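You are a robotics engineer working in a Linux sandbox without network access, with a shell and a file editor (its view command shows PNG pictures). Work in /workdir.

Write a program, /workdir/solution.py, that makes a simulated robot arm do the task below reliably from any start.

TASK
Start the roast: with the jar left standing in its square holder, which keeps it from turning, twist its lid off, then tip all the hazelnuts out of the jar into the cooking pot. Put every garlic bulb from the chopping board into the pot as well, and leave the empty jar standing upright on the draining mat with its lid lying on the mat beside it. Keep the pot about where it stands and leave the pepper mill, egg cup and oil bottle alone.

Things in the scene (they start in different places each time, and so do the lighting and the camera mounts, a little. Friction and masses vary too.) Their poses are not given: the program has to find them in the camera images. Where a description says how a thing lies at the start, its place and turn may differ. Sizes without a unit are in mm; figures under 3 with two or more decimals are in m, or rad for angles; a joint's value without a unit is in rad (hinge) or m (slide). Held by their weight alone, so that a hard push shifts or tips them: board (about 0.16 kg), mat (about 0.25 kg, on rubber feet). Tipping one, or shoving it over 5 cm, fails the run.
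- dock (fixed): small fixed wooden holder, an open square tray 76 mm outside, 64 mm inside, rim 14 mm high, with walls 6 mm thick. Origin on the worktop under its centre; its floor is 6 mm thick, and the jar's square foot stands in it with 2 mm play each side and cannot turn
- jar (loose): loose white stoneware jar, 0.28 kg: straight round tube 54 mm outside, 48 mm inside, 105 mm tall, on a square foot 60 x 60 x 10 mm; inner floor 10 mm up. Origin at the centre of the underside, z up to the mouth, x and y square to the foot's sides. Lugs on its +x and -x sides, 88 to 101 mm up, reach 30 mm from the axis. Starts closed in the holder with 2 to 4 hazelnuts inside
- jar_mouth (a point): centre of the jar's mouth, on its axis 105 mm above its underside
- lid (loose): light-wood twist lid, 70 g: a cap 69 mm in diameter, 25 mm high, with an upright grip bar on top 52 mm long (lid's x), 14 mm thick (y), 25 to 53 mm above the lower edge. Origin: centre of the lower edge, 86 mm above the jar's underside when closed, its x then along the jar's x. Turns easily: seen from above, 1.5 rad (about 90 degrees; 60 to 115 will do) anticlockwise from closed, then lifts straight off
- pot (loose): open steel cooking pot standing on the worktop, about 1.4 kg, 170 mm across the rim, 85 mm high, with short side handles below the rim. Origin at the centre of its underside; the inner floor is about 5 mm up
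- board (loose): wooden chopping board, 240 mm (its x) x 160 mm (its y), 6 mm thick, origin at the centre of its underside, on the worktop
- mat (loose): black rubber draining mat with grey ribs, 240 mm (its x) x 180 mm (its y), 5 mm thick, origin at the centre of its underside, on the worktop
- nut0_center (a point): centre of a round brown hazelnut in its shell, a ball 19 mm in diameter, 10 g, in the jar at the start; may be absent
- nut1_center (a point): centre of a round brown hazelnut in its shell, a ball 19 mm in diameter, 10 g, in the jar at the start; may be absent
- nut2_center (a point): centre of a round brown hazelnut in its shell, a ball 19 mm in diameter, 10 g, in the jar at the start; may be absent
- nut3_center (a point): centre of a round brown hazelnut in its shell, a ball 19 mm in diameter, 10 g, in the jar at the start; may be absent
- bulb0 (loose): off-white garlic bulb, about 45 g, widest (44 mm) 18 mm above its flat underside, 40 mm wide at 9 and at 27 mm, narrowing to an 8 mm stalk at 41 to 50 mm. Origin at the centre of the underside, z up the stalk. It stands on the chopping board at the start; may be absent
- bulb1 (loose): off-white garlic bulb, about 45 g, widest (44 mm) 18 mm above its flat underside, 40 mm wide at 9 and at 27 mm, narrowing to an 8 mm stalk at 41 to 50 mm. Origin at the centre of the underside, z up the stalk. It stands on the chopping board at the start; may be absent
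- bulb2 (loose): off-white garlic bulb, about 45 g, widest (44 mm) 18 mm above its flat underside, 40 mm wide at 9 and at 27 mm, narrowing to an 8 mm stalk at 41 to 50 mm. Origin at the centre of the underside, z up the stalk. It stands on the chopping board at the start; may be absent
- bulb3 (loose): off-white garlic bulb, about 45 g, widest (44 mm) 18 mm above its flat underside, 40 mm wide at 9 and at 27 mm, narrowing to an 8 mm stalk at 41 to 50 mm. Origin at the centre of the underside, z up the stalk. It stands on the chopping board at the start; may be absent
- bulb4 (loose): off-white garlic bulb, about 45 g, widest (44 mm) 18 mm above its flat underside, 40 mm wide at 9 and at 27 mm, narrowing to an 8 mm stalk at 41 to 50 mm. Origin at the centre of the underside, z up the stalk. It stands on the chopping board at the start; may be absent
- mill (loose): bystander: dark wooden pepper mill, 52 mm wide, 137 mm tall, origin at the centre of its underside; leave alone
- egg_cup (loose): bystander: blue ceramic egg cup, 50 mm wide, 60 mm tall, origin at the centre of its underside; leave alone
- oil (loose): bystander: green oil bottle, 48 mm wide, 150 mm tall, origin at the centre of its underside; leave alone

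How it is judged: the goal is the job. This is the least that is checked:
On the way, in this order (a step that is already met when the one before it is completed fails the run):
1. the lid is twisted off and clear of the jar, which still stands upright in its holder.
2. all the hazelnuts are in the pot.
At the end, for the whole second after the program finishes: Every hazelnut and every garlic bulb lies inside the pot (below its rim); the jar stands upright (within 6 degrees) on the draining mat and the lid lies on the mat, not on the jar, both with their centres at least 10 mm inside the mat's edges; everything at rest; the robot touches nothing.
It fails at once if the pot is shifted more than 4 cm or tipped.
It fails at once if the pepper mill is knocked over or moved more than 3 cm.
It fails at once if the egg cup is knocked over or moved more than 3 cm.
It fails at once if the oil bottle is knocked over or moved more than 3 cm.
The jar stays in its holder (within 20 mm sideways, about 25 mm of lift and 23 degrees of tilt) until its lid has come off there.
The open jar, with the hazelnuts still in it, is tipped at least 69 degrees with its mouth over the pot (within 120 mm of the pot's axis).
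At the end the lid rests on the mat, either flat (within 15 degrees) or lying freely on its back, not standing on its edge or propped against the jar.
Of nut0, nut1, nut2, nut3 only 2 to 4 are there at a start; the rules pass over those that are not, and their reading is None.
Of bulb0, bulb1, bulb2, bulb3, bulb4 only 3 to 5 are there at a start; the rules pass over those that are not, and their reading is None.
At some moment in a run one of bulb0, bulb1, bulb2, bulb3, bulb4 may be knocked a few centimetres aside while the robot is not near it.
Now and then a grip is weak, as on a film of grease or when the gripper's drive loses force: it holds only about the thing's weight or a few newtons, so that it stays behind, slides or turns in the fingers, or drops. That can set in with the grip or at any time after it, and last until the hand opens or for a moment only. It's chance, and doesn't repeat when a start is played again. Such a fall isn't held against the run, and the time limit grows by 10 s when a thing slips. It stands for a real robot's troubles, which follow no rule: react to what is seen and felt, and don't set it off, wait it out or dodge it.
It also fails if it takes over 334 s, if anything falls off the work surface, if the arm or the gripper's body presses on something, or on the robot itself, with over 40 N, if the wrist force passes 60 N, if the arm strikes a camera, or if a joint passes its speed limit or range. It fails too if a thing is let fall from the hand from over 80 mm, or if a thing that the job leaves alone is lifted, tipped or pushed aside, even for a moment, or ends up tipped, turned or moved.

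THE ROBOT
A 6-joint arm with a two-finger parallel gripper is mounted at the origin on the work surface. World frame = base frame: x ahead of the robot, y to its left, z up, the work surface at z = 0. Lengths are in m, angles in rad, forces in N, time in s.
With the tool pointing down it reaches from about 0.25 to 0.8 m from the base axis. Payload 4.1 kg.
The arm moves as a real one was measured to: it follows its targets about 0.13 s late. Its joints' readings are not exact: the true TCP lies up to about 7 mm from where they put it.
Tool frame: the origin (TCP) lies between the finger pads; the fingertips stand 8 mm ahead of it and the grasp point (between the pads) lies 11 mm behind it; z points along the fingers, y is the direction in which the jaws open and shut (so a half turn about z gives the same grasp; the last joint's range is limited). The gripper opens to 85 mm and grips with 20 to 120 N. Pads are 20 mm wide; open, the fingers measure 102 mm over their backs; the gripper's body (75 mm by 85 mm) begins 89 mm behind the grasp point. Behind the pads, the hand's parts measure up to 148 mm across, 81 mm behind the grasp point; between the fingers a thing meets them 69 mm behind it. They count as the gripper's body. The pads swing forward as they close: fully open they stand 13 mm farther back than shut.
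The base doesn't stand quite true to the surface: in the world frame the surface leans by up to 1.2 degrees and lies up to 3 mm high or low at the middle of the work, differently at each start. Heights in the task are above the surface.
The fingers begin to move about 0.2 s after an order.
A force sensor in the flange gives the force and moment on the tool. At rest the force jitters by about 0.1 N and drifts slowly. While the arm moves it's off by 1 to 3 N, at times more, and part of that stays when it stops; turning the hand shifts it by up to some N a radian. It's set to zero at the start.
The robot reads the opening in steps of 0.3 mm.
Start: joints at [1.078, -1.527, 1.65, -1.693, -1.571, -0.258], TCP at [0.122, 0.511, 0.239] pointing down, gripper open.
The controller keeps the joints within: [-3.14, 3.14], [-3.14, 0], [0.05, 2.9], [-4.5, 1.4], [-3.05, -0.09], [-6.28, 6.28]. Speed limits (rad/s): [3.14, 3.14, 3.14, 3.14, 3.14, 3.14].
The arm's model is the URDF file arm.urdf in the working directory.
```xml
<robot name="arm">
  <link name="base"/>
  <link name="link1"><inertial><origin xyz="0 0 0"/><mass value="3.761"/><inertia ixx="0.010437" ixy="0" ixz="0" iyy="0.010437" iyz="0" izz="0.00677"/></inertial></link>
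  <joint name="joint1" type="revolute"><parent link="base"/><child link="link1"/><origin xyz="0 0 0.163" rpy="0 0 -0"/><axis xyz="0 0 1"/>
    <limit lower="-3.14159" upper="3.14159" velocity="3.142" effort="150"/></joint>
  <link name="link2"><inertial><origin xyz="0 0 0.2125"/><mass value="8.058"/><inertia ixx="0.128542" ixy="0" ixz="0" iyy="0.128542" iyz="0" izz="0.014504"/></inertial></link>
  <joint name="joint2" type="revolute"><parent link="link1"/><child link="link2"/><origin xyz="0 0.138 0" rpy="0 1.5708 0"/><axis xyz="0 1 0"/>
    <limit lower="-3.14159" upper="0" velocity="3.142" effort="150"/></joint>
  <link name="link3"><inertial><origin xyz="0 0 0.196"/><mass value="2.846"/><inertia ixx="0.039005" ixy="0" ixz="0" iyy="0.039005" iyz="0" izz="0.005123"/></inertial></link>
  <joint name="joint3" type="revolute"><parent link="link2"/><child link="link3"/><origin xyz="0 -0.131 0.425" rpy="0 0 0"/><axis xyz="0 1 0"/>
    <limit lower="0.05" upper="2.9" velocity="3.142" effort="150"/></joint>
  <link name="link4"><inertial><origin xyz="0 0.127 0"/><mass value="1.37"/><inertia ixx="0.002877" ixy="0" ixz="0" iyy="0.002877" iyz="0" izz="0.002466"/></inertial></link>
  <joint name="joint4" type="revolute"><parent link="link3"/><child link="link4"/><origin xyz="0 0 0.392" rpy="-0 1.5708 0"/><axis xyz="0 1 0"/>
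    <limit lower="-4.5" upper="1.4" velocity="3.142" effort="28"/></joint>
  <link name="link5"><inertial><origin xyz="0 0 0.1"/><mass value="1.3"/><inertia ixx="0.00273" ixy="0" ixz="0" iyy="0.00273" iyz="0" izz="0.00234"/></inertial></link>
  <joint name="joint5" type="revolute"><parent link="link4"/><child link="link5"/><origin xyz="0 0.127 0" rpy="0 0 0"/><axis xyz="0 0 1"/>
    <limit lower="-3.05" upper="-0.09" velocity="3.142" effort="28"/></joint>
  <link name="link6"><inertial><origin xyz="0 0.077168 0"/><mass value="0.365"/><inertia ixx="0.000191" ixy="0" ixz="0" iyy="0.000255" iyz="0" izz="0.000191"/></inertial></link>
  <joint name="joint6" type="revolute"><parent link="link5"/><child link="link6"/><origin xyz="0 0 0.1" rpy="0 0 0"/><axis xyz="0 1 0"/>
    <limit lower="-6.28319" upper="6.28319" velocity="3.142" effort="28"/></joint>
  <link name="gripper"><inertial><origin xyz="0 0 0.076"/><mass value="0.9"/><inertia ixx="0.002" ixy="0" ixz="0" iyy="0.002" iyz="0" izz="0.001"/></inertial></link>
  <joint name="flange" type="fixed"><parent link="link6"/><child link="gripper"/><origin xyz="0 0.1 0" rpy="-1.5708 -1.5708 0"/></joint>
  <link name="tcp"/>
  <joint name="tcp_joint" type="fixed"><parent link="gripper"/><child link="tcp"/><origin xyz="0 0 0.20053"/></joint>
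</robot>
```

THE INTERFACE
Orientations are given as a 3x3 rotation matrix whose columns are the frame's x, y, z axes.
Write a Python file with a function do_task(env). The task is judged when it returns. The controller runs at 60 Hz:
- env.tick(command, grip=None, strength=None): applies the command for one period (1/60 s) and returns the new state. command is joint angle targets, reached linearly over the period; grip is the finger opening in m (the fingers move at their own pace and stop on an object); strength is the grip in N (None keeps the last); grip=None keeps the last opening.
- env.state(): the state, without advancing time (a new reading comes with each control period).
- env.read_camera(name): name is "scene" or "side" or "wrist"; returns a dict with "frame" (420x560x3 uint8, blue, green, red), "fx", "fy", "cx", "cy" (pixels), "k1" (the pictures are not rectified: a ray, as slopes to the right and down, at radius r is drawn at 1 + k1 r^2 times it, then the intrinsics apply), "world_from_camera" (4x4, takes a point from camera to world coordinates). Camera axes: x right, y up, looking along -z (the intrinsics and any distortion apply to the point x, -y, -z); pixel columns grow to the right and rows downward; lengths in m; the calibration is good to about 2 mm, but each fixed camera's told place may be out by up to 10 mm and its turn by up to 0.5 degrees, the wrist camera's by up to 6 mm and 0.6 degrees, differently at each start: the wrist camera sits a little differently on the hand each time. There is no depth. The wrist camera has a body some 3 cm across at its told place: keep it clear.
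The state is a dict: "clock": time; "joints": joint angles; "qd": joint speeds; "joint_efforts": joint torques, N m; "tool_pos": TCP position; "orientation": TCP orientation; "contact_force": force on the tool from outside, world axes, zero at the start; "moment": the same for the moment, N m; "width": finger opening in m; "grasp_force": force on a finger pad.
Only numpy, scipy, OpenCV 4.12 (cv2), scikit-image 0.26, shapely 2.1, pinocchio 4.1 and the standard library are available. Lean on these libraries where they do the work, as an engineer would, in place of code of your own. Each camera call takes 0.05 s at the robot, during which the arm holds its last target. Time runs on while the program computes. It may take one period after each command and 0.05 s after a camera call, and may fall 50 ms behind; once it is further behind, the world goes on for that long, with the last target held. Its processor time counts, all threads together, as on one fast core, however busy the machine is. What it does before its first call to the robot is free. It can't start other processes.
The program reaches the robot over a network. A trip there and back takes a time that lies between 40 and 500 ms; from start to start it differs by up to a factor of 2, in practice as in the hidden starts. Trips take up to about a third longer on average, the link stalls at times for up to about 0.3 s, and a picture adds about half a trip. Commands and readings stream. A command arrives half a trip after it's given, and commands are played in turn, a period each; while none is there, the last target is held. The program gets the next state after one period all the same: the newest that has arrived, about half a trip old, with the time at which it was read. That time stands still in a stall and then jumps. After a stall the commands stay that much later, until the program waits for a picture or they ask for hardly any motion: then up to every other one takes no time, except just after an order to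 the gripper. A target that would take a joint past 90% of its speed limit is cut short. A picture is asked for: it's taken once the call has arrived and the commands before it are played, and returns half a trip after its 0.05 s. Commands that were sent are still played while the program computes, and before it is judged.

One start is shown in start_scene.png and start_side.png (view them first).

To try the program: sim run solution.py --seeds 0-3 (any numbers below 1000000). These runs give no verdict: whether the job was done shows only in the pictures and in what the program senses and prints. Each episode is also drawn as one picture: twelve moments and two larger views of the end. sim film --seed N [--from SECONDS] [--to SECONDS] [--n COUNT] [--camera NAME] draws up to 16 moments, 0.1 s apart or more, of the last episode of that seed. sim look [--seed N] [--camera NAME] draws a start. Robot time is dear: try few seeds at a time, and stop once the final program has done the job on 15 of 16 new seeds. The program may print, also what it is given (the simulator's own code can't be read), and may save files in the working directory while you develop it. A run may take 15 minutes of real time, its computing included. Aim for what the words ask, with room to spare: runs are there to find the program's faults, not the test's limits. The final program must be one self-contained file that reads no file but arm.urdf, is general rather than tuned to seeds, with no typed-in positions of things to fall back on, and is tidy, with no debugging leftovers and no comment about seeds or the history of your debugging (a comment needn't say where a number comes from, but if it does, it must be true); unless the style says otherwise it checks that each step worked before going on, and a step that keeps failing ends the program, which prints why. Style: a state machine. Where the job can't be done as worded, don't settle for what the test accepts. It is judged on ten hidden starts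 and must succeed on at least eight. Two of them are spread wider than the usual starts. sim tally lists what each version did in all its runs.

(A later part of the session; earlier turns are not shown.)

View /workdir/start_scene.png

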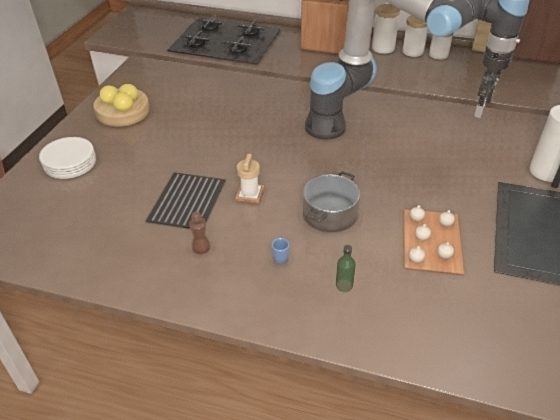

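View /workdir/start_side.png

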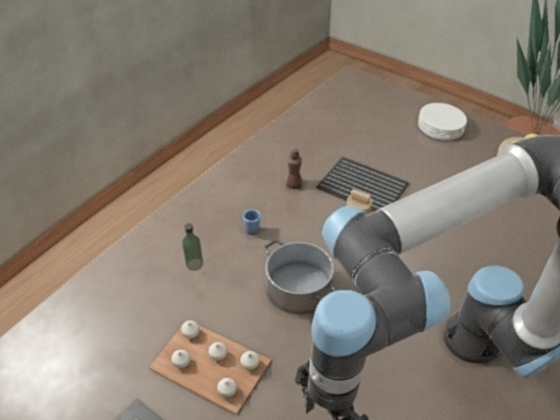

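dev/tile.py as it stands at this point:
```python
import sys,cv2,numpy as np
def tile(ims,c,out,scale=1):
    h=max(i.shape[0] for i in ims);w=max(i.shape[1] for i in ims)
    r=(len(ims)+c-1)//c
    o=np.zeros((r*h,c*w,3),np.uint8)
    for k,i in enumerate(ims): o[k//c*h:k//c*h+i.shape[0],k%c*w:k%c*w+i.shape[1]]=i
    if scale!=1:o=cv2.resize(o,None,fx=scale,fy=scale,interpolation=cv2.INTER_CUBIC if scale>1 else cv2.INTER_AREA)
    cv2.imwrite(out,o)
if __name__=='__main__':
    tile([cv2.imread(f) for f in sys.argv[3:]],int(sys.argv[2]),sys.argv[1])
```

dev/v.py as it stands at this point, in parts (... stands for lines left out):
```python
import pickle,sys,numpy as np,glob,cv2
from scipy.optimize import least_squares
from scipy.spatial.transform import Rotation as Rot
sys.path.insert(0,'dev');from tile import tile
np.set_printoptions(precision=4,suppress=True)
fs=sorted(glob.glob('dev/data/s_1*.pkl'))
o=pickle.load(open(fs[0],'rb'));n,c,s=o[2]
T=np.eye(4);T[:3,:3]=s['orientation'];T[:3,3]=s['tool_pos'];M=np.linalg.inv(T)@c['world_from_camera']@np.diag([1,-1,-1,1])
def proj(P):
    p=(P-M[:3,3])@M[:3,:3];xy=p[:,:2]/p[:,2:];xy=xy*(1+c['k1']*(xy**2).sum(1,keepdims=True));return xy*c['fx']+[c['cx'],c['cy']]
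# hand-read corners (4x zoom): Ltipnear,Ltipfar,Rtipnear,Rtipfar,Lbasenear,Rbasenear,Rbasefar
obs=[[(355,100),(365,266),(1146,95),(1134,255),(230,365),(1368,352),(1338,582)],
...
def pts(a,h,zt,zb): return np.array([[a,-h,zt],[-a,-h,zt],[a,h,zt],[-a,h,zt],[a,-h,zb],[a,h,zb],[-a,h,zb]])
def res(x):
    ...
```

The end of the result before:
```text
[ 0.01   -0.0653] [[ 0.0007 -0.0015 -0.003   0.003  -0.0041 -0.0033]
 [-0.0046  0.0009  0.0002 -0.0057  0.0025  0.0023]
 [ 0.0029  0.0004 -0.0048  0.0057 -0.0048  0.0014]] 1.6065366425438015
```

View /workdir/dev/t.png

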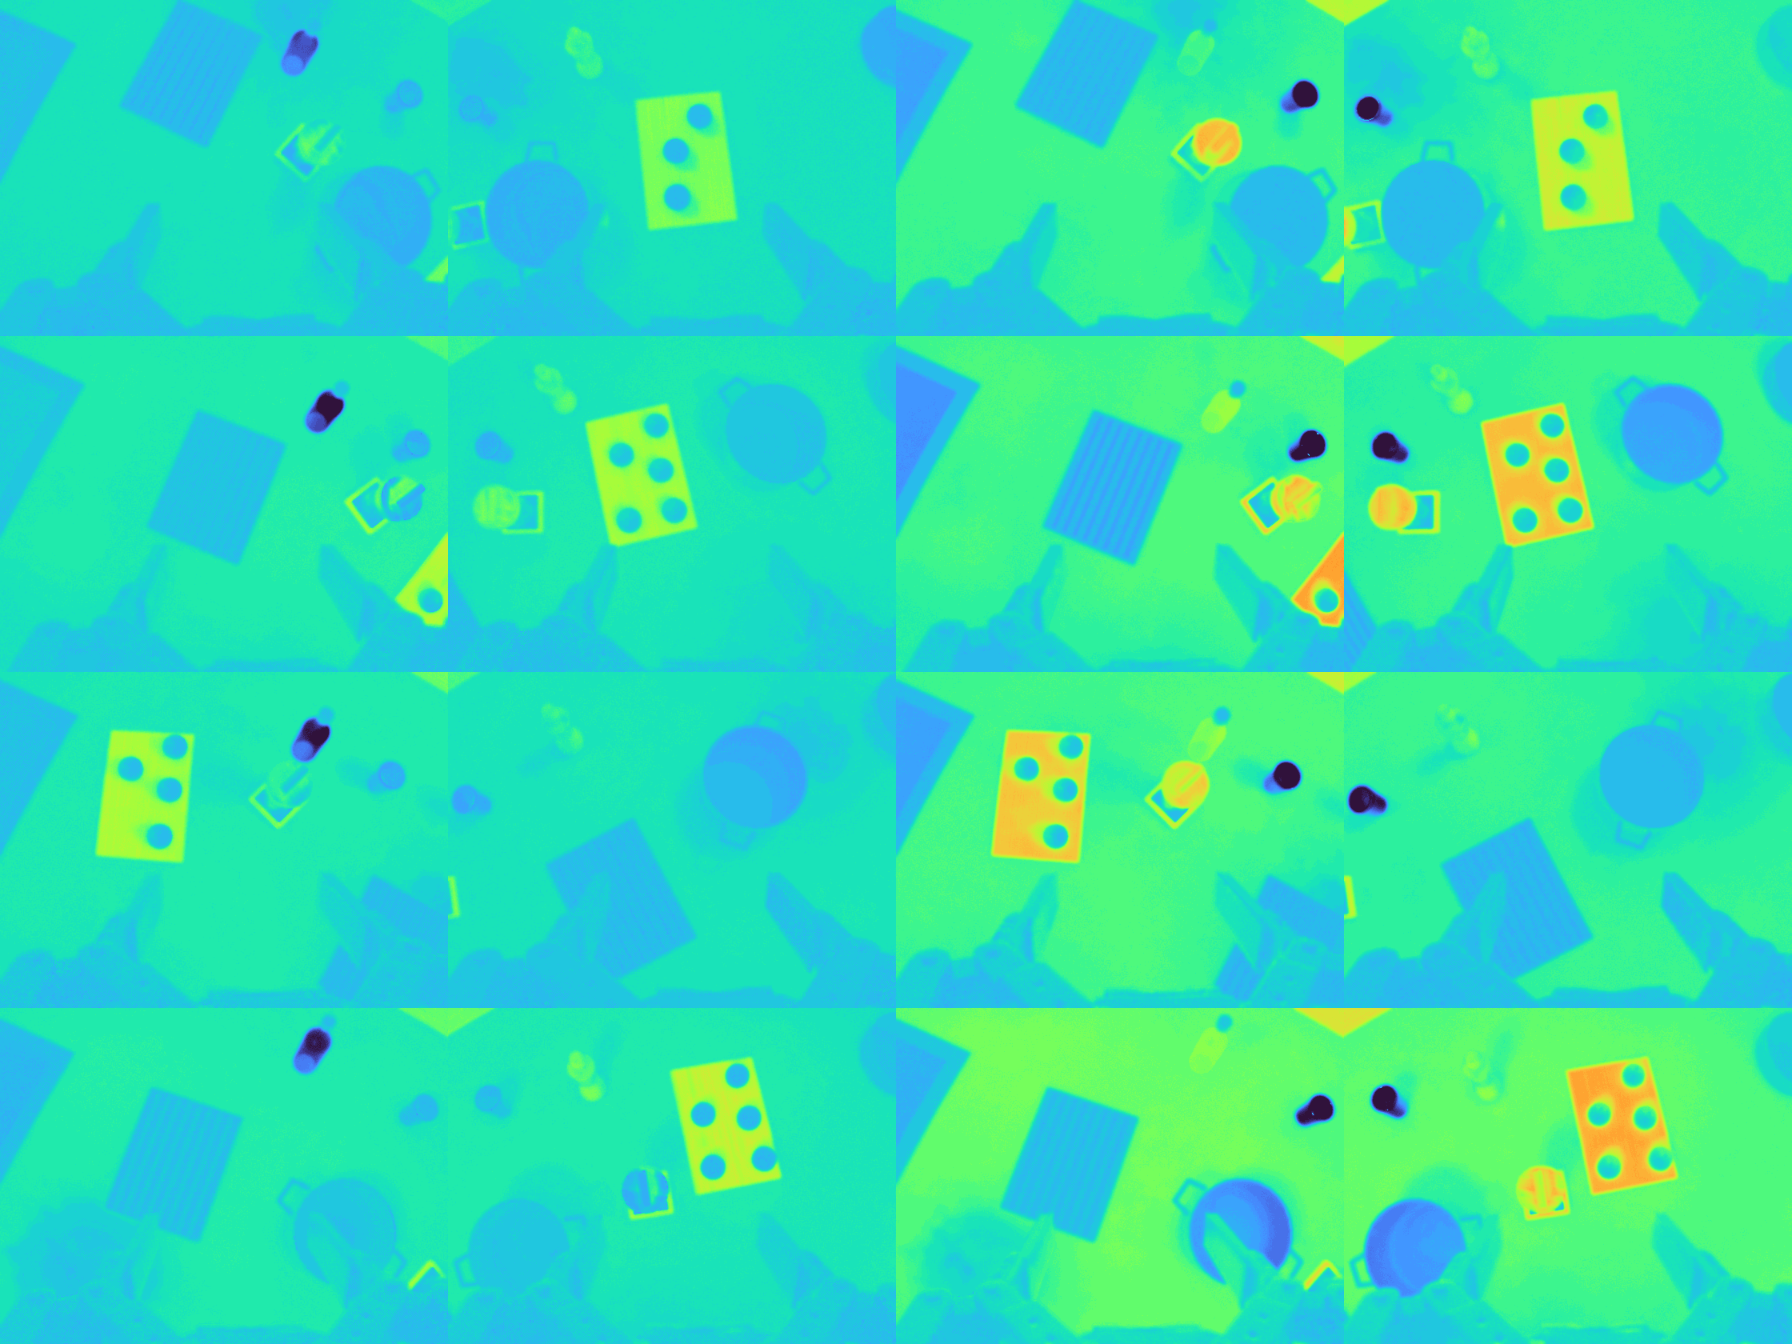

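```bash
cd /workdir; cat > dev/p0_head.py <<'E'
"""Start the roast: open the jar, pour its hazelnuts into the pot, add the garlic, tidy up.

Layout: dimensions, vision (camera model, edge fitting, finders), motion (kinematics, clearance,
streaming) and, last, the state machine `Job`.

A *pose* is a 4x4 matrix. A *hand pose* is (x, y, z, yaw, tilt): the TCP, the heading of the tool's
x axis (the camera's side), and how far the fingers swing from straight down towards that heading.
The jaws therefore always close horizontally.
"""
import itertools
from collections import Counter, namedtuple

import cv2
import numpy as np
import pinocchio as pin
from scipy.interpolate import CubicSpline
from scipy.optimize import least_squares
from scipy.spatial.distance import cdist
from scipy.spatial.transform import Rotation
from shapely.geometry import MultiPoint, Point
from skimage.feature import peak_local_max

cv2.setNumThreads(1)

# ------------------------------------------------------------------------------------ dimensions

RATE = 60
UP = np.array([0.0, 0.0, 1.0])

OPEN = 0.0855                # finger opening, fully open
PAD_LENGTH, PAD_HALF = 0.060, 0.010

POT_RADIUS, POT_HEIGHT = 0.085, 0.085
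JAR_RADIUS, JAR_HEIGHT = 0.027, 0.105
DOCK_FLOOR = 0.006
LID_SEAT = 0.086             # lid's lower edge above the jar's underside
LID_RADIUS, CAP_HEIGHT, LID_HEIGHT, BAR_WIDTH = 0.0345, 0.025, 0.053, 0.014
MAT_HALF, MAT_TOP = (0.12, 0.09), 0.005
BOARD_HALF, BOARD_TOP = (0.12, 0.08), 0.006
BULB_RADIUS, BULB_WAIST = 0.022, 0.018
NUT_RADIUS = 0.0095


class StepFailed(Exception):
    """A step did not work; the text says why."""


def wrap(angle, period=2 * np.pi):
    return (angle + period / 2) % period - period / 2


def heading(yaw):
    return np.array([np.cos(yaw), np.sin(yaw), 0.0])


def bearing(vector):
    return np.arctan2(vector[1], vector[0])


def make_pose(position, yaw=0.0, pitch=0.0):
    pose = np.eye(4)
    pose[:3, :3] = pin.rpy.rpyToMatrix(0.0, float(pitch), float(yaw))
    pose[:3, 3] = position
    return pose


def tool_pose(hand):
    return make_pose(hand[:3], hand[3], -hand[4]) @ np.diag([1.0, -1.0, -1.0, 1.0])


def transform(pose, points):
    return np.asarray(points) @ pose[:3, :3].T + pose[:3, 3]


def lean(pose):
    """Angle between a pose's z axis and the vertical."""
    return np.arccos(np.clip(pose[2, 2], -1, 1))


def tip_reach(width):
    """Tool z of the fingertips: the pads swing forward on an arc as they close."""
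    return 0.008 - 0.013 * (width / OPEN) ** 2.4


E
cat > dev/p1_vision.py <<'E'
# ---------------------------------------------------------------------------------------- shapes

def segment(start, end, step):
    """Points along a straight edge, each with the edge's direction (n x 6)."""
    start, end = np.asarray(start, float), np.asarray(end, float)
    length = np.linalg.norm(end - start)
    n = max(2, int(length / step))
    points = start + np.outer((np.arange(n) + 0.5) / n, end - start)
    return np.hstack([points, np.tile((end - start) / length, (n, 1))])


def circle(radius, z, n=48):
    a = np.arange(n) * 2 * np.pi / n
    return np.column_stack([radius * np.cos(a), radius * np.sin(a), np.full(n, z),
                            -np.sin(a), np.cos(a), np.zeros(n)])


class Cylinder:
    def __init__(self, radius, bottom, top):
        self.radius, self.bottom, self.top = radius, bottom, top
        self.rims = np.vstack([circle(radius, bottom), circle(radius, top)])
        self.corners = self.rims[::2, :3]

    def edges(self, eye):
        edges = [self.rims]
        distance = np.hypot(eye[0], eye[1])
        if distance > 1.2 * self.radius:
            for side in (-1, 1):
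                flank = self.radius * heading(bearing(eye) + side * np.arccos(self.radius / distance))
                edges.append(segment(flank + self.bottom * UP, flank + self.top * UP, 0.005))
        return np.vstack(edges)

    def contains(self, p):
        return ((np.hypot(p[..., 0], p[..., 1]) < self.radius - 2e-4)
                & (p[..., 2] > self.bottom) & (p[..., 2] < self.top))


class Box:
    def __init__(self, half, bottom, top, step=0.004):
        self.low, self.high = np.array([-half[0], -half[1], bottom]), np.array([*half, top])
        self.corners = np.array(list(itertools.product(*zip(self.low, self.high))))
        self.wires = np.vstack([segment(a, b, step) for a, b in itertools.combinations(self.corners, 2)
                                if np.count_nonzero(a != b) == 1])

    def edges(self, eye):
        return self.wires

    def contains(self, p):
        return ((p > self.low + 1e-4) & (p < self.high - 1e-4)).all(-1)


class Solid:
    """A thing made of convex parts."""

    def __init__(self, *parts):
        self.parts = parts
        self.corners = np.vstack([part.corners for part in parts])

    def outline(self, eye):
        """The edges that are not hidden from an eye given in the thing's own frame."""
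        edges = np.vstack([part.edges(eye) for part in self.parts])
        sight = eye - edges[:, :3]
        sight /= np.linalg.norm(sight, axis=1, keepdims=True)
        probes = edges[:, None, :3] + sight[:, None] * np.geomspace(0.002, 0.1, 12)[:, None]
        return edges[~np.any([part.contains(probes).any(1) for part in self.parts], axis=0)]


class Wire:
    """A thing known only by edges that are always in sight."""

    def __init__(self, *edges):
        self.edges = np.vstack(edges)

    def outline(self, eye):
        return self.edges


class Ball:
    def __init__(self, radius):
        self.ring = circle(radius, 0.0, 32)

    def outline(self, eye):
        facing = make_pose(np.zeros(3), bearing(eye), np.arctan2(np.hypot(*eye[:2]), eye[2]))[:3, :3]
        return np.hstack([self.ring[:, :3] @ facing.T, self.ring[:, 3:] @ facing.T])


def rectangle(half, z):
    corners = [(sx * half[0], sy * half[1], z) for sx, sy in ((1, 1), (-1, 1), (-1, -1), (1, -1))]
    return Wire(*[segment(corners[i - 1], corners[i], 0.008) for i in range(4)])


LID = Solid(Cylinder(LID_RADIUS, 0.0, CAP_HEIGHT), Box((0.026, BAR_WIDTH / 2), CAP_HEIGHT, LID_HEIGHT, 0.003))
JAR = Solid(Cylinder(JAR_RADIUS, 0.01, JAR_HEIGHT), Box((0.03, 0.03), 0.0, 0.01, 0.005))
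POT = Wire(circle(POT_RADIUS, POT_HEIGHT, 90))
MAT = rectangle(MAT_HALF, MAT_TOP)
BOARD = rectangle(BOARD_HALF, BOARD_TOP)
BULB = Ball(BULB_RADIUS)
NUT = Ball(NUT_RADIUS)


# ---------------------------------------------------------------------------------------- vision

class View:
    """One picture with its camera model. `pose` has x right, y down and z ahead."""

    def __init__(self, shot):
        self.image = shot["frame"]
        self.focal = np.array([shot["fx"], shot["fy"]])
        self.centre = np.array([shot["cx"], shot["cy"]])
        self.k1 = shot["k1"]
        self.pose = shot["world_from_camera"] @ np.diag([1.0, -1.0, -1.0, 1.0])
        self.lab = cv2.GaussianBlur(cv2.cvtColor(self.image.astype(np.float32) / 255, cv2.COLOR_BGR2Lab),
                                    (0, 0), 0.7)
        self.clear = np.ones(self.image.shape[:2], np.float32)

    @property
    def eye(self):
        return self.pose[:3, 3]

    def project(self, points):
        local = (points - self.eye) @ self.pose[:3, :3]
        slope = local[..., :2] / np.maximum(local[..., 2:], 1e-3)
        r2 = np.minimum((slope ** 2).sum(-1, keepdims=True), 1.2)
        return slope * (1 + self.k1 * r2) * self.focal + self.centre

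    def sample(self, layer, pixels):
        pixels = np.atleast_2d(pixels).astype(np.float32)
        values = cv2.remap(layer, pixels if pixels.ndim == 3 else pixels[None], None, cv2.INTER_LINEAR)
        return values if pixels.ndim == 3 else values[0]

    def paint(self, point_sets):
        """Mask of the convex hulls of sets of world points."""
        mask = np.zeros(self.clear.shape, np.uint8)
        for points in point_sets:
            cv2.fillConvexPoly(mask, cv2.convexHull(np.round(self.project(points)).astype(np.int32)), 1)
        return mask

    def silhouette(self, solid, pose):
        return self.paint(transform(pose, part.corners) for part in solid.parts)

    def hide_hand(self, tool, width):
        """Mark the pixels that show the gripper."""
        tip, half = tip_reach(width), width / 2
        boxes = [((-0.02, 0.03), (-0.04, 0.04), (-0.15, -0.097))]
        for side in (-1, 1):
            boxes += [((-0.011, 0.011), (side * half, side * (half + 0.008)), (tip - 0.08, tip)),
                      ((-0.009, 0.009), (side * half, side * (half + 0.017)), (tip - 0.08, tip - 0.035)),
                      ((-0.018, 0.018), (side * half * 0.55, side * (half + 0.045)), (-0.125, tip - 0.072))]
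        hand = self.paint(transform(tool, list(itertools.product(*box))) for box in boxes)
        self.clear = 1 - cv2.dilate(hand, np.ones((7, 7), np.uint8)).astype(np.float32)


def probe_edges(view, shape, pose, reach):
    """Look across a shape's outline for edges, up to `reach` pixels to either side.

    Returns the outline's points, their pixels, their normals and the contrast along each normal.
    """
    edges = shape.outline(transform(np.linalg.inv(pose), view.eye))
    points = edges[:, :3]
    pixels = view.project(transform(pose, points))
    along = view.project(transform(pose, points + 1e-3 * edges[:, 3:])) - pixels
    normals = along[:, ::-1] * (1, -1) / (np.linalg.norm(along, axis=1, keepdims=True) + 1e-9)
    lines = pixels[:, None] + normals[:, None] * np.arange(-reach - 2, reach + 3)[:, None]
    seen = view.sample(view.clear, lines[:, reach:reach + 5]).min(1) > 0.99
    if not seen.any():
        return points[:0], pixels[:0], normals[:0], np.zeros((0, 2 * reach + 3))
    points, pixels, normals, lines = points[seen], pixels[seen], normals[seen], lines[seen]
    sideways = normals[:, None, ::-1] * (1, -1)
    profile = sum(view.sample(view.lab, lines + k * sideways) for k in (-1.2, 0, 1.2)) / 3
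    contrast = np.linalg.norm((profile[:, 2:] - profile[:, :-2]) * (1, 2, 2), axis=2)
    return points, pixels, normals, contrast * (view.sample(view.clear, lines)[:, 1:-1] > 0.99)


def edge_score(views, shape, pose, reach=1):
    """0 to 1: how much of the outline lies on an edge in the pictures."""
    contrast = np.vstack([probe_edges(view, shape, pose, reach)[3] for view in views])
    if len(contrast) < 12:
        return 0.0
    best = contrast[:, 1:-1].max(1)
    return float(np.mean(best / (best + 5)))


def match_edges(view, shape, pose, reach):
    """Pair outline points with the strongest edge near each; a point without one gets no weight."""
    points, pixels, normals, contrast = probe_edges(view, shape, pose, reach)
    left, middle, right = contrast[:, :-2], contrast[:, 1:-1], contrast[:, 2:]
    offsets = np.arange(-reach, reach + 1)
    peaks = np.sqrt(middle) * (middle >= left) * (middle >= right) * np.exp(-0.5 * (offsets / reach) ** 2)
    best = (np.arange(len(points)), peaks.argmax(1))
    bend = np.minimum(left[best] - 2 * middle[best] + right[best], -1e-6)
    offset = offsets[best[1]] + np.clip(0.5 * (left[best] - right[best]) / bend, -0.5, 0.5)
    weight = np.clip((middle[best] - 1.5) / 5, 0, 1) * (peaks[best] > 0)
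    return points, pixels + normals * offset[:, None], normals, weight


def fit_pose(views, shape, start, spread, reaches=(8, 5, 3, 2)):
    """Pull a shape's outline onto the pictures' edges.

    `spread` is the expected error of `start`: three shifts and three turns, along the world's axes.
    Returns the pose and the share of the outline that found an edge.
    """
    spread = np.asarray(spread, float)

    def moved(x):
        pose = start.copy()
        pose[:3, :3] = pin.exp3(x[3:] * spread[3:]) @ start[:3, :3]
        pose[:3, 3] += x[:3] * spread[:3]
        return pose

    def misses(x):
        pose = moved(x)
        return np.concatenate([((view.project(transform(pose, points)) - found) * normals).sum(1)
                               for view, (points, found, normals, _) in zip(views, matches)])

    x = np.zeros(6)
    for reach in reaches:
        matches = [match_edges(view, shape, moved(x), reach) for view in views]
        weight = np.concatenate([match[3] for match in matches])
        if len(weight) < 12:
            return start, 0.0
        x = least_squares(lambda x: np.concatenate([misses(x) * weight, 0.7 * x]), x, loss="soft_l1",
                          f_scale=reach / 5, max_nfev=8, ftol=1e-3).x
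    return moved(x), float(np.mean((np.abs(misses(x)) < 1.2) * (weight > 0.2)))


def calibrate_mount(views, told_mount):
    """The wrist camera's true place in the tool frame, from where it sees the open finger pads."""
    tip, lines = tip_reach(OPEN), []
    for y in (-OPEN / 2, OPEN / 2):
        lines += [segment((-PAD_HALF, y, tip), (PAD_HALF, y, tip), 0.001),
                  segment((-PAD_HALF, y, tip), (-PAD_HALF, y, tip - 0.8 * PAD_LENGTH), 0.002),
                  segment((PAD_HALF, y, tip), (PAD_HALF, y, tip - PAD_LENGTH), 0.003)]
    pads = Wire(*lines)
    lens = told_mount[:3, 3]
    pads.edges[:, :3] -= lens
    for view in views:
        view.pose = told_mount
    shifts = itertools.product(np.arange(-0.008, 0.0081, 0.002), np.arange(-0.008, 0.0081, 0.002),
                               (-0.004, 0.0, 0.004))
    starts = sorted((make_pose(lens + shift) for shift in shifts),
                    key=lambda pose: -edge_score(views[::2], pads, pose, 2))
    fits = [fit_pose(views, pads, start, [0.004] * 3 + [0.002, 0.002, 0.005], (4, 3, 2)) for start in starts[:3]]
    pose, support = max(fits, key=lambda fit: fit[1])
    return make_pose(lens) @ np.linalg.inv(pose) @ told_mount, support


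class Palette:
    """Colour classes, told apart in Lab relative to the worktop's own colour."""

    def __init__(self, views):
        self.light, self.red, self.yellow = np.median(
            np.vstack([view.lab[::4, ::4][view.clear[::4, ::4] > 0] for view in views]), axis=0)

    def grey(self, lab):
        return (lab[..., 1] < 0.6 * self.red) & (lab[..., 2] < 0.5 * self.yellow)

    def board(self, lab):
        return (lab[..., 1] > self.red + 4) & (lab[..., 2] > self.yellow + 5)

    def lid(self, lab):
        return ((lab[..., 2] - lab[..., 1] > self.yellow - self.red + 6) & (lab[..., 1] > -4)
                & (lab[..., 2] > self.yellow + 4))

    def mat(self, lab):
        rubber = cv2.morphologyEx(lab[..., 0], cv2.MORPH_OPEN, np.ones((7, 7), np.uint8))
        dark = (rubber < 0.75 * self.light) & self.grey(lab)
        ribs = dark & (lab[..., 0] - rubber > 12)
        return dark & (cv2.blur(ribs.astype(np.float32), (25, 25)) > 0.05)

    def steel(self, lab):
        return self.grey(lab) & ~self.mat(lab)

    def white(self, lab):
        return ((lab[..., 0] > 0.9 * self.light) & (lab[..., 1] < 0.4 * self.red + 2)
                & (lab[..., 2] < 0.6 * self.yellow + 4))

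    def brown(self, lab):
        return (lab[..., 0] < 0.85 * self.light) & (lab[..., 1] > 0.8 * self.red + 0.09 * lab[..., 0])

    def green(self, lab):
        return lab[..., 1] < -5

    def blue(self, lab):
        return (lab[..., 2] < -8) & (lab[..., 1] < 4)


class Chart:
    """A rectangle of the worktop, on which the views' colour classes are drawn as seen from above."""

    def __init__(self, low, high, cell):
        self.low, self.cell = np.asarray(low[:2], float), cell
        axes = [np.arange(low[k], high[k], cell) for k in (0, 1)]
        self.xy = np.stack(np.meshgrid(*axes, indexing="ij"), -1).astype(np.float32)

    @classmethod
    def around(cls, centre, half, cell=0.002):
        return cls(centre[:2] - half, centre[:2] + half, cell)

    def draw(self, views, colour, heights):
        """Share of the sightings of each cell, at the given heights, that have the colour."""
        hits, sightings = 0, 1e-3
        for view in views:
            layers = np.dstack([colour(view.lab) * view.clear, view.clear])
            for z in heights:
                points = np.dstack([self.xy, np.broadcast_to(np.float32(z), self.xy.shape[:2])])
                values = view.sample(layers, view.project(points))
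                hits, sightings = hits + values[..., 0], sightings + values[..., 1]
        return (hits / sightings).astype(np.float32)

    def _match(self, drawing, outside, margin):
        """Colour inside a figure less colour round it; `outside` is the signed distance from it."""
        core, ring = outside < 0, (outside > 0.25 * margin) & (outside < margin)
        kernel = core / core.sum() - ring / ring.sum()
        return cv2.filter2D(drawing, -1, kernel.astype(np.float32), borderType=cv2.BORDER_CONSTANT)

    def _offsets(self, radius):
        n = int(radius / self.cell) + 1
        return np.mgrid[-n:n + 1, -n:n + 1] * self.cell

    def discs(self, drawing, radius, least, count):
        """Centres of the best-matching discs, best first."""
        margin = min(0.6 * radius, 0.02)
        score = self._match(drawing, np.hypot(*self._offsets(radius + margin)) - radius, margin)
        peaks = peak_local_max(score, min_distance=int(radius / self.cell), threshold_abs=least,
                               num_peaks=count, exclude_border=False)
        return list(self.low + peaks * self.cell)

    def rectangle(self, drawing, half):
        """Score, centre and yaw of the best-matching rectangle."""
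        x, y = self._offsets(np.hypot(*half) + 0.03)
        found = []
        for yaw in np.radians(np.arange(0, 180, 4)):
            c, s = np.cos(yaw), np.sin(yaw)
            outside = np.maximum(abs(c * x + s * y) - half[0], abs(c * y - s * x) - half[1])
            _, score, _, (column, row) = cv2.minMaxLoc(self._match(drawing, outside, 0.02))
            found.append((score, self.xy[row, column], yaw))
        return max(found, key=lambda item: item[0])


E
cat > dev/tv.py <<'E'
import pickle,sys,glob,time
exec(open('dev/p0_head.py').read());exec(open('dev/p1_vision.py').read())
sys.path.insert(0,'dev');from tile import tile
np.set_printoptions(precision=4,suppress=True,linewidth=200)
def draw(im,v,shape,pose,col=(0,255,0),sc=1):
    e=shape.outline(transform(np.linalg.inv(pose),v.eye))
    for p in v.project(transform(pose,e[:,:3])):
        if abs(p).max()<2000: cv2.circle(im,tuple(np.round((p+.5)*sc-.5).astype(int)),1 if sc>1 else 0,col,-1)
ims=[];ch=[]
for f in sorted(glob.glob('dev/data/s_1*.pkl')):
    o=pickle.load(open(f,'rb'));t=time.process_time()
    n,c,s=o[2];T=np.eye(4);T[:3,:3]=s['orientation'];T[:3,3]=s['tool_pos'];told=np.linalg.inv(T)@View(c).pose
    mount,sup=calibrate_mount([View(c) for n,c,s in o[2:8]],told)
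    print(f,'mount',(mount-told)[:3,3]*1e3,np.degrees(pin.log3(mount[:3,:3]@told[:3,:3].T)),round(sup,2),round(time.process_time()-t,2))
    vs=[]
    for n,c,s in o[3:8]:
        v=View(c);tool=v.pose@np.linalg.inv(told);v.pose=tool@mount;v.hide_hand(tool,OPEN);vs.append(v)
    pal=Palette(vs);C=Chart((0,-.8),(.95,.8),.004);print('  pal',pal.light,pal.red,pal.yellow)
    out=[v.image.copy() for v in vs];res=[]
    for nm,col,half,sh in (('mat',pal.mat,MAT_HALF,MAT),('board',pal.board,BOARD_HALF,BOARD)):
        d=C.draw(vs,col,[.005]);sc,xy,yaw=C.rectangle(d,half)
        p,su=fit_pose(vs,sh,make_pose([*xy,0],yaw),[.01,.01,.01,.01,.01,.1]);print('  ',nm,round(sc,2),p[:3,3],round(su,2));res.append((sh,p))
    for nm,col,r,z,sh,z0 in (('pot',pal.steel,POT_RADIUS,POT_HEIGHT,POT,0),('lid',pal.lid,LID_RADIUS,.11,LID,.092),('bulb',pal.white,BULB_RADIUS,.024,BULB,.024)):
        for xy in C.discs(C.draw(vs,col,[z]),r,.3,8):
            st=make_pose([*xy,z0])
            if nm=='lid': st=max((make_pose([*xy,z0],y) for y in np.arange(0,np.pi,.1)),key=lambda p:edge_score(vs,sh,p,2))
            p,su=fit_pose(vs,sh,st,[.01,.01,.01,.005,.005,.1]);print('  ',nm,p[:3,3],round(su,2),round(edge_score(vs,sh,p),2));res.append((sh,p))
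    print('  t',time.process_time()-t)
    for im,v in zip(out,vs):
        im[v.clear==0]//=2
        for sh,p in res:draw(im,v,sh,p)
    ims+=out[1:4]
    ch.append((np.dstack([C.draw(vs,pal.blue,np.linspace(.01,.06,4)),C.draw(vs,pal.green,np.linspace(.01,.1,4)),C.draw(vs,pal.brown,np.linspace(.01,.13,5))])*255).astype(np.uint8))
tile(ims[:12],3,'dev/t.png');tile(ch,4,'dev/t2.png')
E
OMP_NUM_THREADS=1 python dev/tv.py
```

View /workdir/dev/t.png

View /workdir/dev/t2.png

```text
dev/data/s_1.6936.pkl mount [-2.2162  3.3065  2.6904] [0.2321 0.567  0.517 ] 0.89 0.47
  pal 56.040707 3.6618357 6.584528
   mat 0.97 [0.6039 0.3893 0.0056] 0.7
   board 0.72 [ 0.4749 -0.2788 -0.0101] 0.89
   pot [ 0.5019 -0.0181 -0.0072] 0.86 0.85
   pot [ 0.4521  0.6523 -0.0015] 0.15 0.28
   pot [ 0.0546  0.7514 -0.0023] 0.37 0.51
   pot [0.2448 0.7316 0.0206] 0.13 0.23
   lid [0.5577 0.1334 0.0917] 0.7 0.72
   lid [ 0.1898 -0.808   0.0261] 0.28 0.48
   lid [ 0.1207 -0.6897  0.0205] 0.3 0.48
   lid [ 0.0966 -0.7634  0.095 ] 0.19 0.43
   bulb [ 0.4198 -0.2311  0.0138] 0.77 0.85
   bulb [ 0.493  -0.2681  0.015 ] 0.7 0.84
   bulb [ 0.5285 -0.3362  0.015 ] 0.72 0.84
   bulb [ 0.5278 -0.7799  0.025 ] 0.3 0.39
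   bulb [0.856 0.344 0.024] 0.0 0.13
   bulb [0.708 0.544 0.024] 0.0 0.19
   bulb [0.0224 0.7779 0.0259] 0.2 0.24
   bulb [0.0818 0.7709 0.0227] 0.22 0.38
  t 2.058212557
dev/data/s_1.6962.pkl mount [ 4.9019 -4.2249  0.304 ] [-0.3959 -0.4997 -0.9003] 0.85 0.32
  pal 56.43168 4.5103793 6.875925
   mat 0.92 [ 0.4916  0.2731 -0.0124] 0.47
   board 0.65 [ 0.5408 -0.2225  0.0027] 0.71
   pot [ 0.4833 -0.4475  0.0084] 0.47 0.67
   pot [ 0.4387  0.6317 -0.0067] 0.17 0.26
   pot [0.246  0.7245 0.0018] 0.12 0.2
   pot [ 0.4497 -0.7504 -0.0286] 0.55 0.66
   lid [0.5846 0.0049 0.0929] 0.41 0.56
   lid [ 0.1822 -0.8065  0.0394] 0.33 0.51
   lid [ 0.1192 -0.6593  0.1053] 0.31 0.5
   lid [ 0.0826 -0.7524  0.1026] 0.38 0.51
   lid [ 0.6075 -0.204   0.0884] 0.2 0.37
   bulb [ 0.472  -0.1673  0.0198] 0.49 0.67
   bulb [ 0.4512 -0.2459  0.0208] 0.53 0.68
   bulb [ 0.5833 -0.2078  0.0217] 0.46 0.63
   bulb [ 0.5178 -0.7831  0.0278] 0.3 0.43
   bulb [ 0.5261 -0.258   0.0199] 0.45 0.65
   bulb [ 0.3915 -0.7346  0.0405] 0.43 0.56
   bulb [ 0.6029 -0.2884  0.023 ] 0.51 0.66
   bulb [ 0.02  -0.508  0.024] 0.0 0.11
  t 2.007089632
dev/data/s_1.7014.pkl mount [-2.6293 -2.4722  4.711 ] [-0.8363  0.1893 -0.536 ] 0.92 0.34
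  pal 59.998184 4.368781 6.9179235
   mat 0.63 [ 0.4173 -0.1219  0.0005] 0.58
   board 0.75 [ 0.4797  0.4141 -0.0121] 0.57
   pot [ 0.4795 -0.4126  0.002 ] 0.65 0.8
   pot [ 0.0555  0.7353 -0.0024] 0.44 0.51
   pot [0.2481 0.7241 0.0031] 0.12 0.23
   pot [ 0.4575  0.6486 -0.0123] 0.13 0.24
   pot [ 0.3781 -0.61    0.0231] 0.09 0.23
   lid [0.5751 0.1937 0.0818] 0.63 0.64
   lid [ 0.1887 -0.8026  0.053 ] 0.25 0.47
   lid [ 0.1217 -0.6722  0.0992] 0.34 0.55
   lid [ 0.0712 -0.7764  0.0858] 0.43 0.57
   bulb [0.5024 0.4539 0.0164] 0.58 0.77
   bulb [0.4197 0.3461 0.0119] 0.45 0.73
   bulb [0.5754 0.4012 0.0213] 0.56 0.72
   bulb [0.5006 0.3709 0.0186] 0.46 0.7
   bulb [ 0.5107 -0.7771  0.0309] 0.25 0.41
   bulb [ 0.4674 -0.7608  0.0311] 0.35 0.46
   bulb [ 0.3401 -0.7774  0.0229] 0.22 0.29
   bulb [ 0.5615 -0.772   0.025 ] 0.32 0.38
  t 1.961620904000001
dev/data/s_1.7307.pkl mount [ 2.1217  4.3145 -1.7224] [-0.19    0.0551  0.4897] 0.93 0.35
  pal 60.641865 4.5992794 8.70425
   mat 0.99 [0.4498 0.3366 0.0034] 0.84
   board 0.73 [ 0.5061 -0.3864 -0.003 ] 0.96
   pot [0.4684 0.0278 0.    ] 0.97 0.86
   pot [ 0.4574 -0.7727 -0.0663] 0.79 0.72
   pot [ 0.4607  0.6531 -0.005 ] 0.11 0.26
   pot [0.2413 0.7201 0.0166] 0.07 0.22
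   pot [0.3562 0.6493 0.0006] 0.11 0.22
   lid [ 0.4559 -0.198   0.0905] 0.78 0.72
   lid [ 0.1219 -0.6633  0.0788] 0.35 0.48
   lid [ 0.1876 -0.8112  0.0254] 0.31 0.55
   lid [ 0.0723 -0.7785  0.0771] 0.38 0.53
   bulb [ 0.5706 -0.4458  0.0234] 1.0 0.85
   bulb [ 0.4124 -0.4087  0.025 ] 0.97 0.86
   bulb [ 0.5356 -0.3527  0.0234] 0.96 0.85
   bulb [ 0.4902 -0.4228  0.0246] 1.0 0.85
   bulb [ 0.4433 -0.3205  0.0246] 0.98 0.85
   bulb [0.206  0.6715 0.0256] 0.34 0.36
   bulb [ 0.3965 -0.7453  0.0296] 0.55 0.58
   bulb [0.1714 0.6317 0.0277] 0.53 0.46
  t 1.991150523
dev/data/s_1.7311.pkl mount [-2.3769  0.3146  4.6636] [0.3037 0.7068 0.5963] 0.93 0.33
  pal 59.628666 4.978965 7.5671797
   mat 0.98 [ 0.4461 -0.4504 -0.0004] 0.7
   board 0.84 [ 0.489   0.2814 -0.003 ] 0.98
   pot [0.4594 0.6438 0.0165] 0.1 0.22
   pot [0.2433 0.7386 0.015 ] 0.17 0.21
   pot [ 0.3563  0.6603 -0.0104] 0.09 0.21
   pot [ 0.4636 -0.7734 -0.0587] 0.73 0.69
   lid [0.6117 0.1118 0.0915] 0.81 0.72
   lid [ 0.1868 -0.8255  0.021 ] 0.32 0.47
   lid [ 0.1632 -0.6724  0.0727] 0.27 0.43
   lid [0.3748 0.3088 0.0864] 0.24 0.39
   lid [ 0.1132 -0.683   0.0823] 0.36 0.52
   lid [ 0.0963 -0.7575  0.1079] 0.42 0.5
   lid [0.4958 0.3598 0.0938] 0.27 0.38
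   bulb [0.4238 0.2477 0.0234] 1.0 0.85
   bulb [0.5592 0.2883 0.0231] 1.0 0.84
   bulb [0.4908 0.3207 0.0237] 1.0 0.84
   bulb [ 0.531  -0.7836  0.0298] 0.33 0.46
   bulb [0.0241 0.7767 0.0244] 0.0 0.18
   bulb [ 0.4092 -0.7365  0.0337] 0.52 0.53
   bulb [0.6013 0.1051 0.0155] 0.44 0.6
   bulb [0.0544 0.561  0.0258] 0.12 0.19
  t 2.438314727
dev/data/s_1.7323.pkl mount [-1.1552 -0.9041  3.3577] [0.3013 0.0555 0.3209] 0.87 0.35
  pal 57.353485 4.327505 7.349251
   mat 0.9 [ 0.603   0.1801 -0.0075] 0.73
   board 0.78 [ 0.5373  0.4442 -0.0098] 0.94
   pot [ 0.4546 -0.043  -0.0027] 0.97 0.85
   pot [0.0596 0.7261 0.001 ] 0.24 0.35
   pot [0.4589 0.6354 0.0166] 0.16 0.23
   pot [0.2524 0.6922 0.0559] 0.25 0.28
   pot [0.2098 0.6075 0.0287] 0.11 0.24
   pot [0.307  0.4621 0.0073] 0.08 0.2
   pot [ 0.3475  0.6533 -0.0071] 0.12 0.24
   pot [ 0.4637 -0.7836 -0.0702] 0.81 0.78
   lid [ 0.6182 -0.3495  0.0917] 0.76 0.68
   lid [ 0.1921 -0.7563  0.0966] 0.32 0.48
   lid [ 0.1776 -0.6822  0.0742] 0.34 0.45
   lid [ 0.1118 -0.7289  0.1444] 0.45 0.47
   lid [ 0.1035 -0.6916  0.1431] 0.3 0.49
   bulb [0.6    0.379  0.0161] 0.76 0.82
   bulb [0.4491 0.4264 0.0269] 0.85 0.81
   bulb [0.547  0.4406 0.016 ] 0.85 0.82
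   bulb [ 0.5268 -0.7808  0.0315] 0.35 0.49
   bulb [ 0.6051 -0.3443  0.0188] 0.47 0.62
   bulb [ 0.4096 -0.7348  0.0353] 0.41 0.55
   bulb [0.2784 0.7354 0.0247] 0.22 0.22
   bulb [ 0.4471 -0.7232  0.0206] 0.5 0.55
  t 2.2281020200000015
dev/data/s_1.7476.pkl mount [-0.1824 -5.0728  4.7137] [-0.3961 -0.2242 -0.6544] 0.89 0.33
  pal 61.124176 4.666372 7.273467
   mat 0.8 [0.3875 0.2362 0.0036] 0.55
   board 0.75 [ 0.6435  0.0435 -0.0068] 0.55
   pot [ 0.4569 -0.1294 -0.001 ] 0.51 0.74
   pot [0.2478 0.7175 0.0231] 0.2 0.29
   pot [0.4605 0.6393 0.0032] 0.18 0.25
   pot [ 0.4558 -0.7583 -0.0374] 0.59 0.74
   lid [ 0.5707 -0.4266  0.0929] 0.56 0.65
   lid [ 0.1893 -0.7446  0.1078] 0.32 0.47
   lid [ 0.122  -0.6661  0.0876] 0.34 0.5
   lid [ 0.0816 -0.7718  0.0887] 0.33 0.5
   bulb [0.5748 0.0315 0.0233] 0.53 0.68
   bulb [0.6641 0.0638 0.0268] 0.46 0.66
   bulb [0.5815 0.1125 0.0336] 0.39 0.64
   bulb [ 0.5275 -0.7838  0.0284] 0.32 0.48
   bulb [ 0.4046 -0.7366  0.0278] 0.52 0.55
   bulb [ 0.5609 -0.4171  0.0272] 0.45 0.61
   bulb [0.4866 0.7409 0.0256] 0.45 0.37
   bulb [0.2086 0.7772 0.0256] 0.22 0.27
  t 1.952162769000001
dev/data/s_1.7552.pkl mount [-1.3509  3.5785  1.7598] [ 0.5782  0.6537 -0.392 ] 0.95 0.34
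  pal 53.713165 4.0000267 6.7914033
   mat 1.0 [ 0.4545 -0.435  -0.0017] 0.78
   board 0.67 [ 0.5241  0.3347 -0.0111] 0.62
   pot [ 0.5179 -0.0825 -0.0077] 0.83 0.86
   pot [0.4568 0.6387 0.0143] 0.08 0.2
   pot [0.2471 0.7167 0.0288] 0.1 0.22
   pot [ 0.4594 -0.7474 -0.0213] 0.63 0.67
   lid [0.4337 0.1025 0.0771] 0.72 0.72
   lid [ 0.1884 -0.807   0.0433] 0.32 0.5
   lid [ 0.1824 -0.6993  0.0543] 0.28 0.55
   lid [ 0.1101 -0.6954  0.0653] 0.3 0.57
   lid [ 0.0723 -0.7781  0.083 ] 0.27 0.44
   bulb [0.5982 0.3214 0.0178] 0.6 0.84
   bulb [0.5209 0.3662 0.0187] 0.57 0.83
   bulb [0.4441 0.3761 0.0197] 0.57 0.82
   bulb [0.4486 0.2827 0.015 ] 0.6 0.83
   bulb [0.5242 0.2889 0.0171] 0.57 0.83
   bulb [ 0.5327 -0.7814  0.0357] 0.38 0.49
   bulb [ 0.4066 -0.7472  0.0273] 0.65 0.61
   bulb [0.02  0.776 0.024] 0.0 0.17
  t 2.0549143880000003
```

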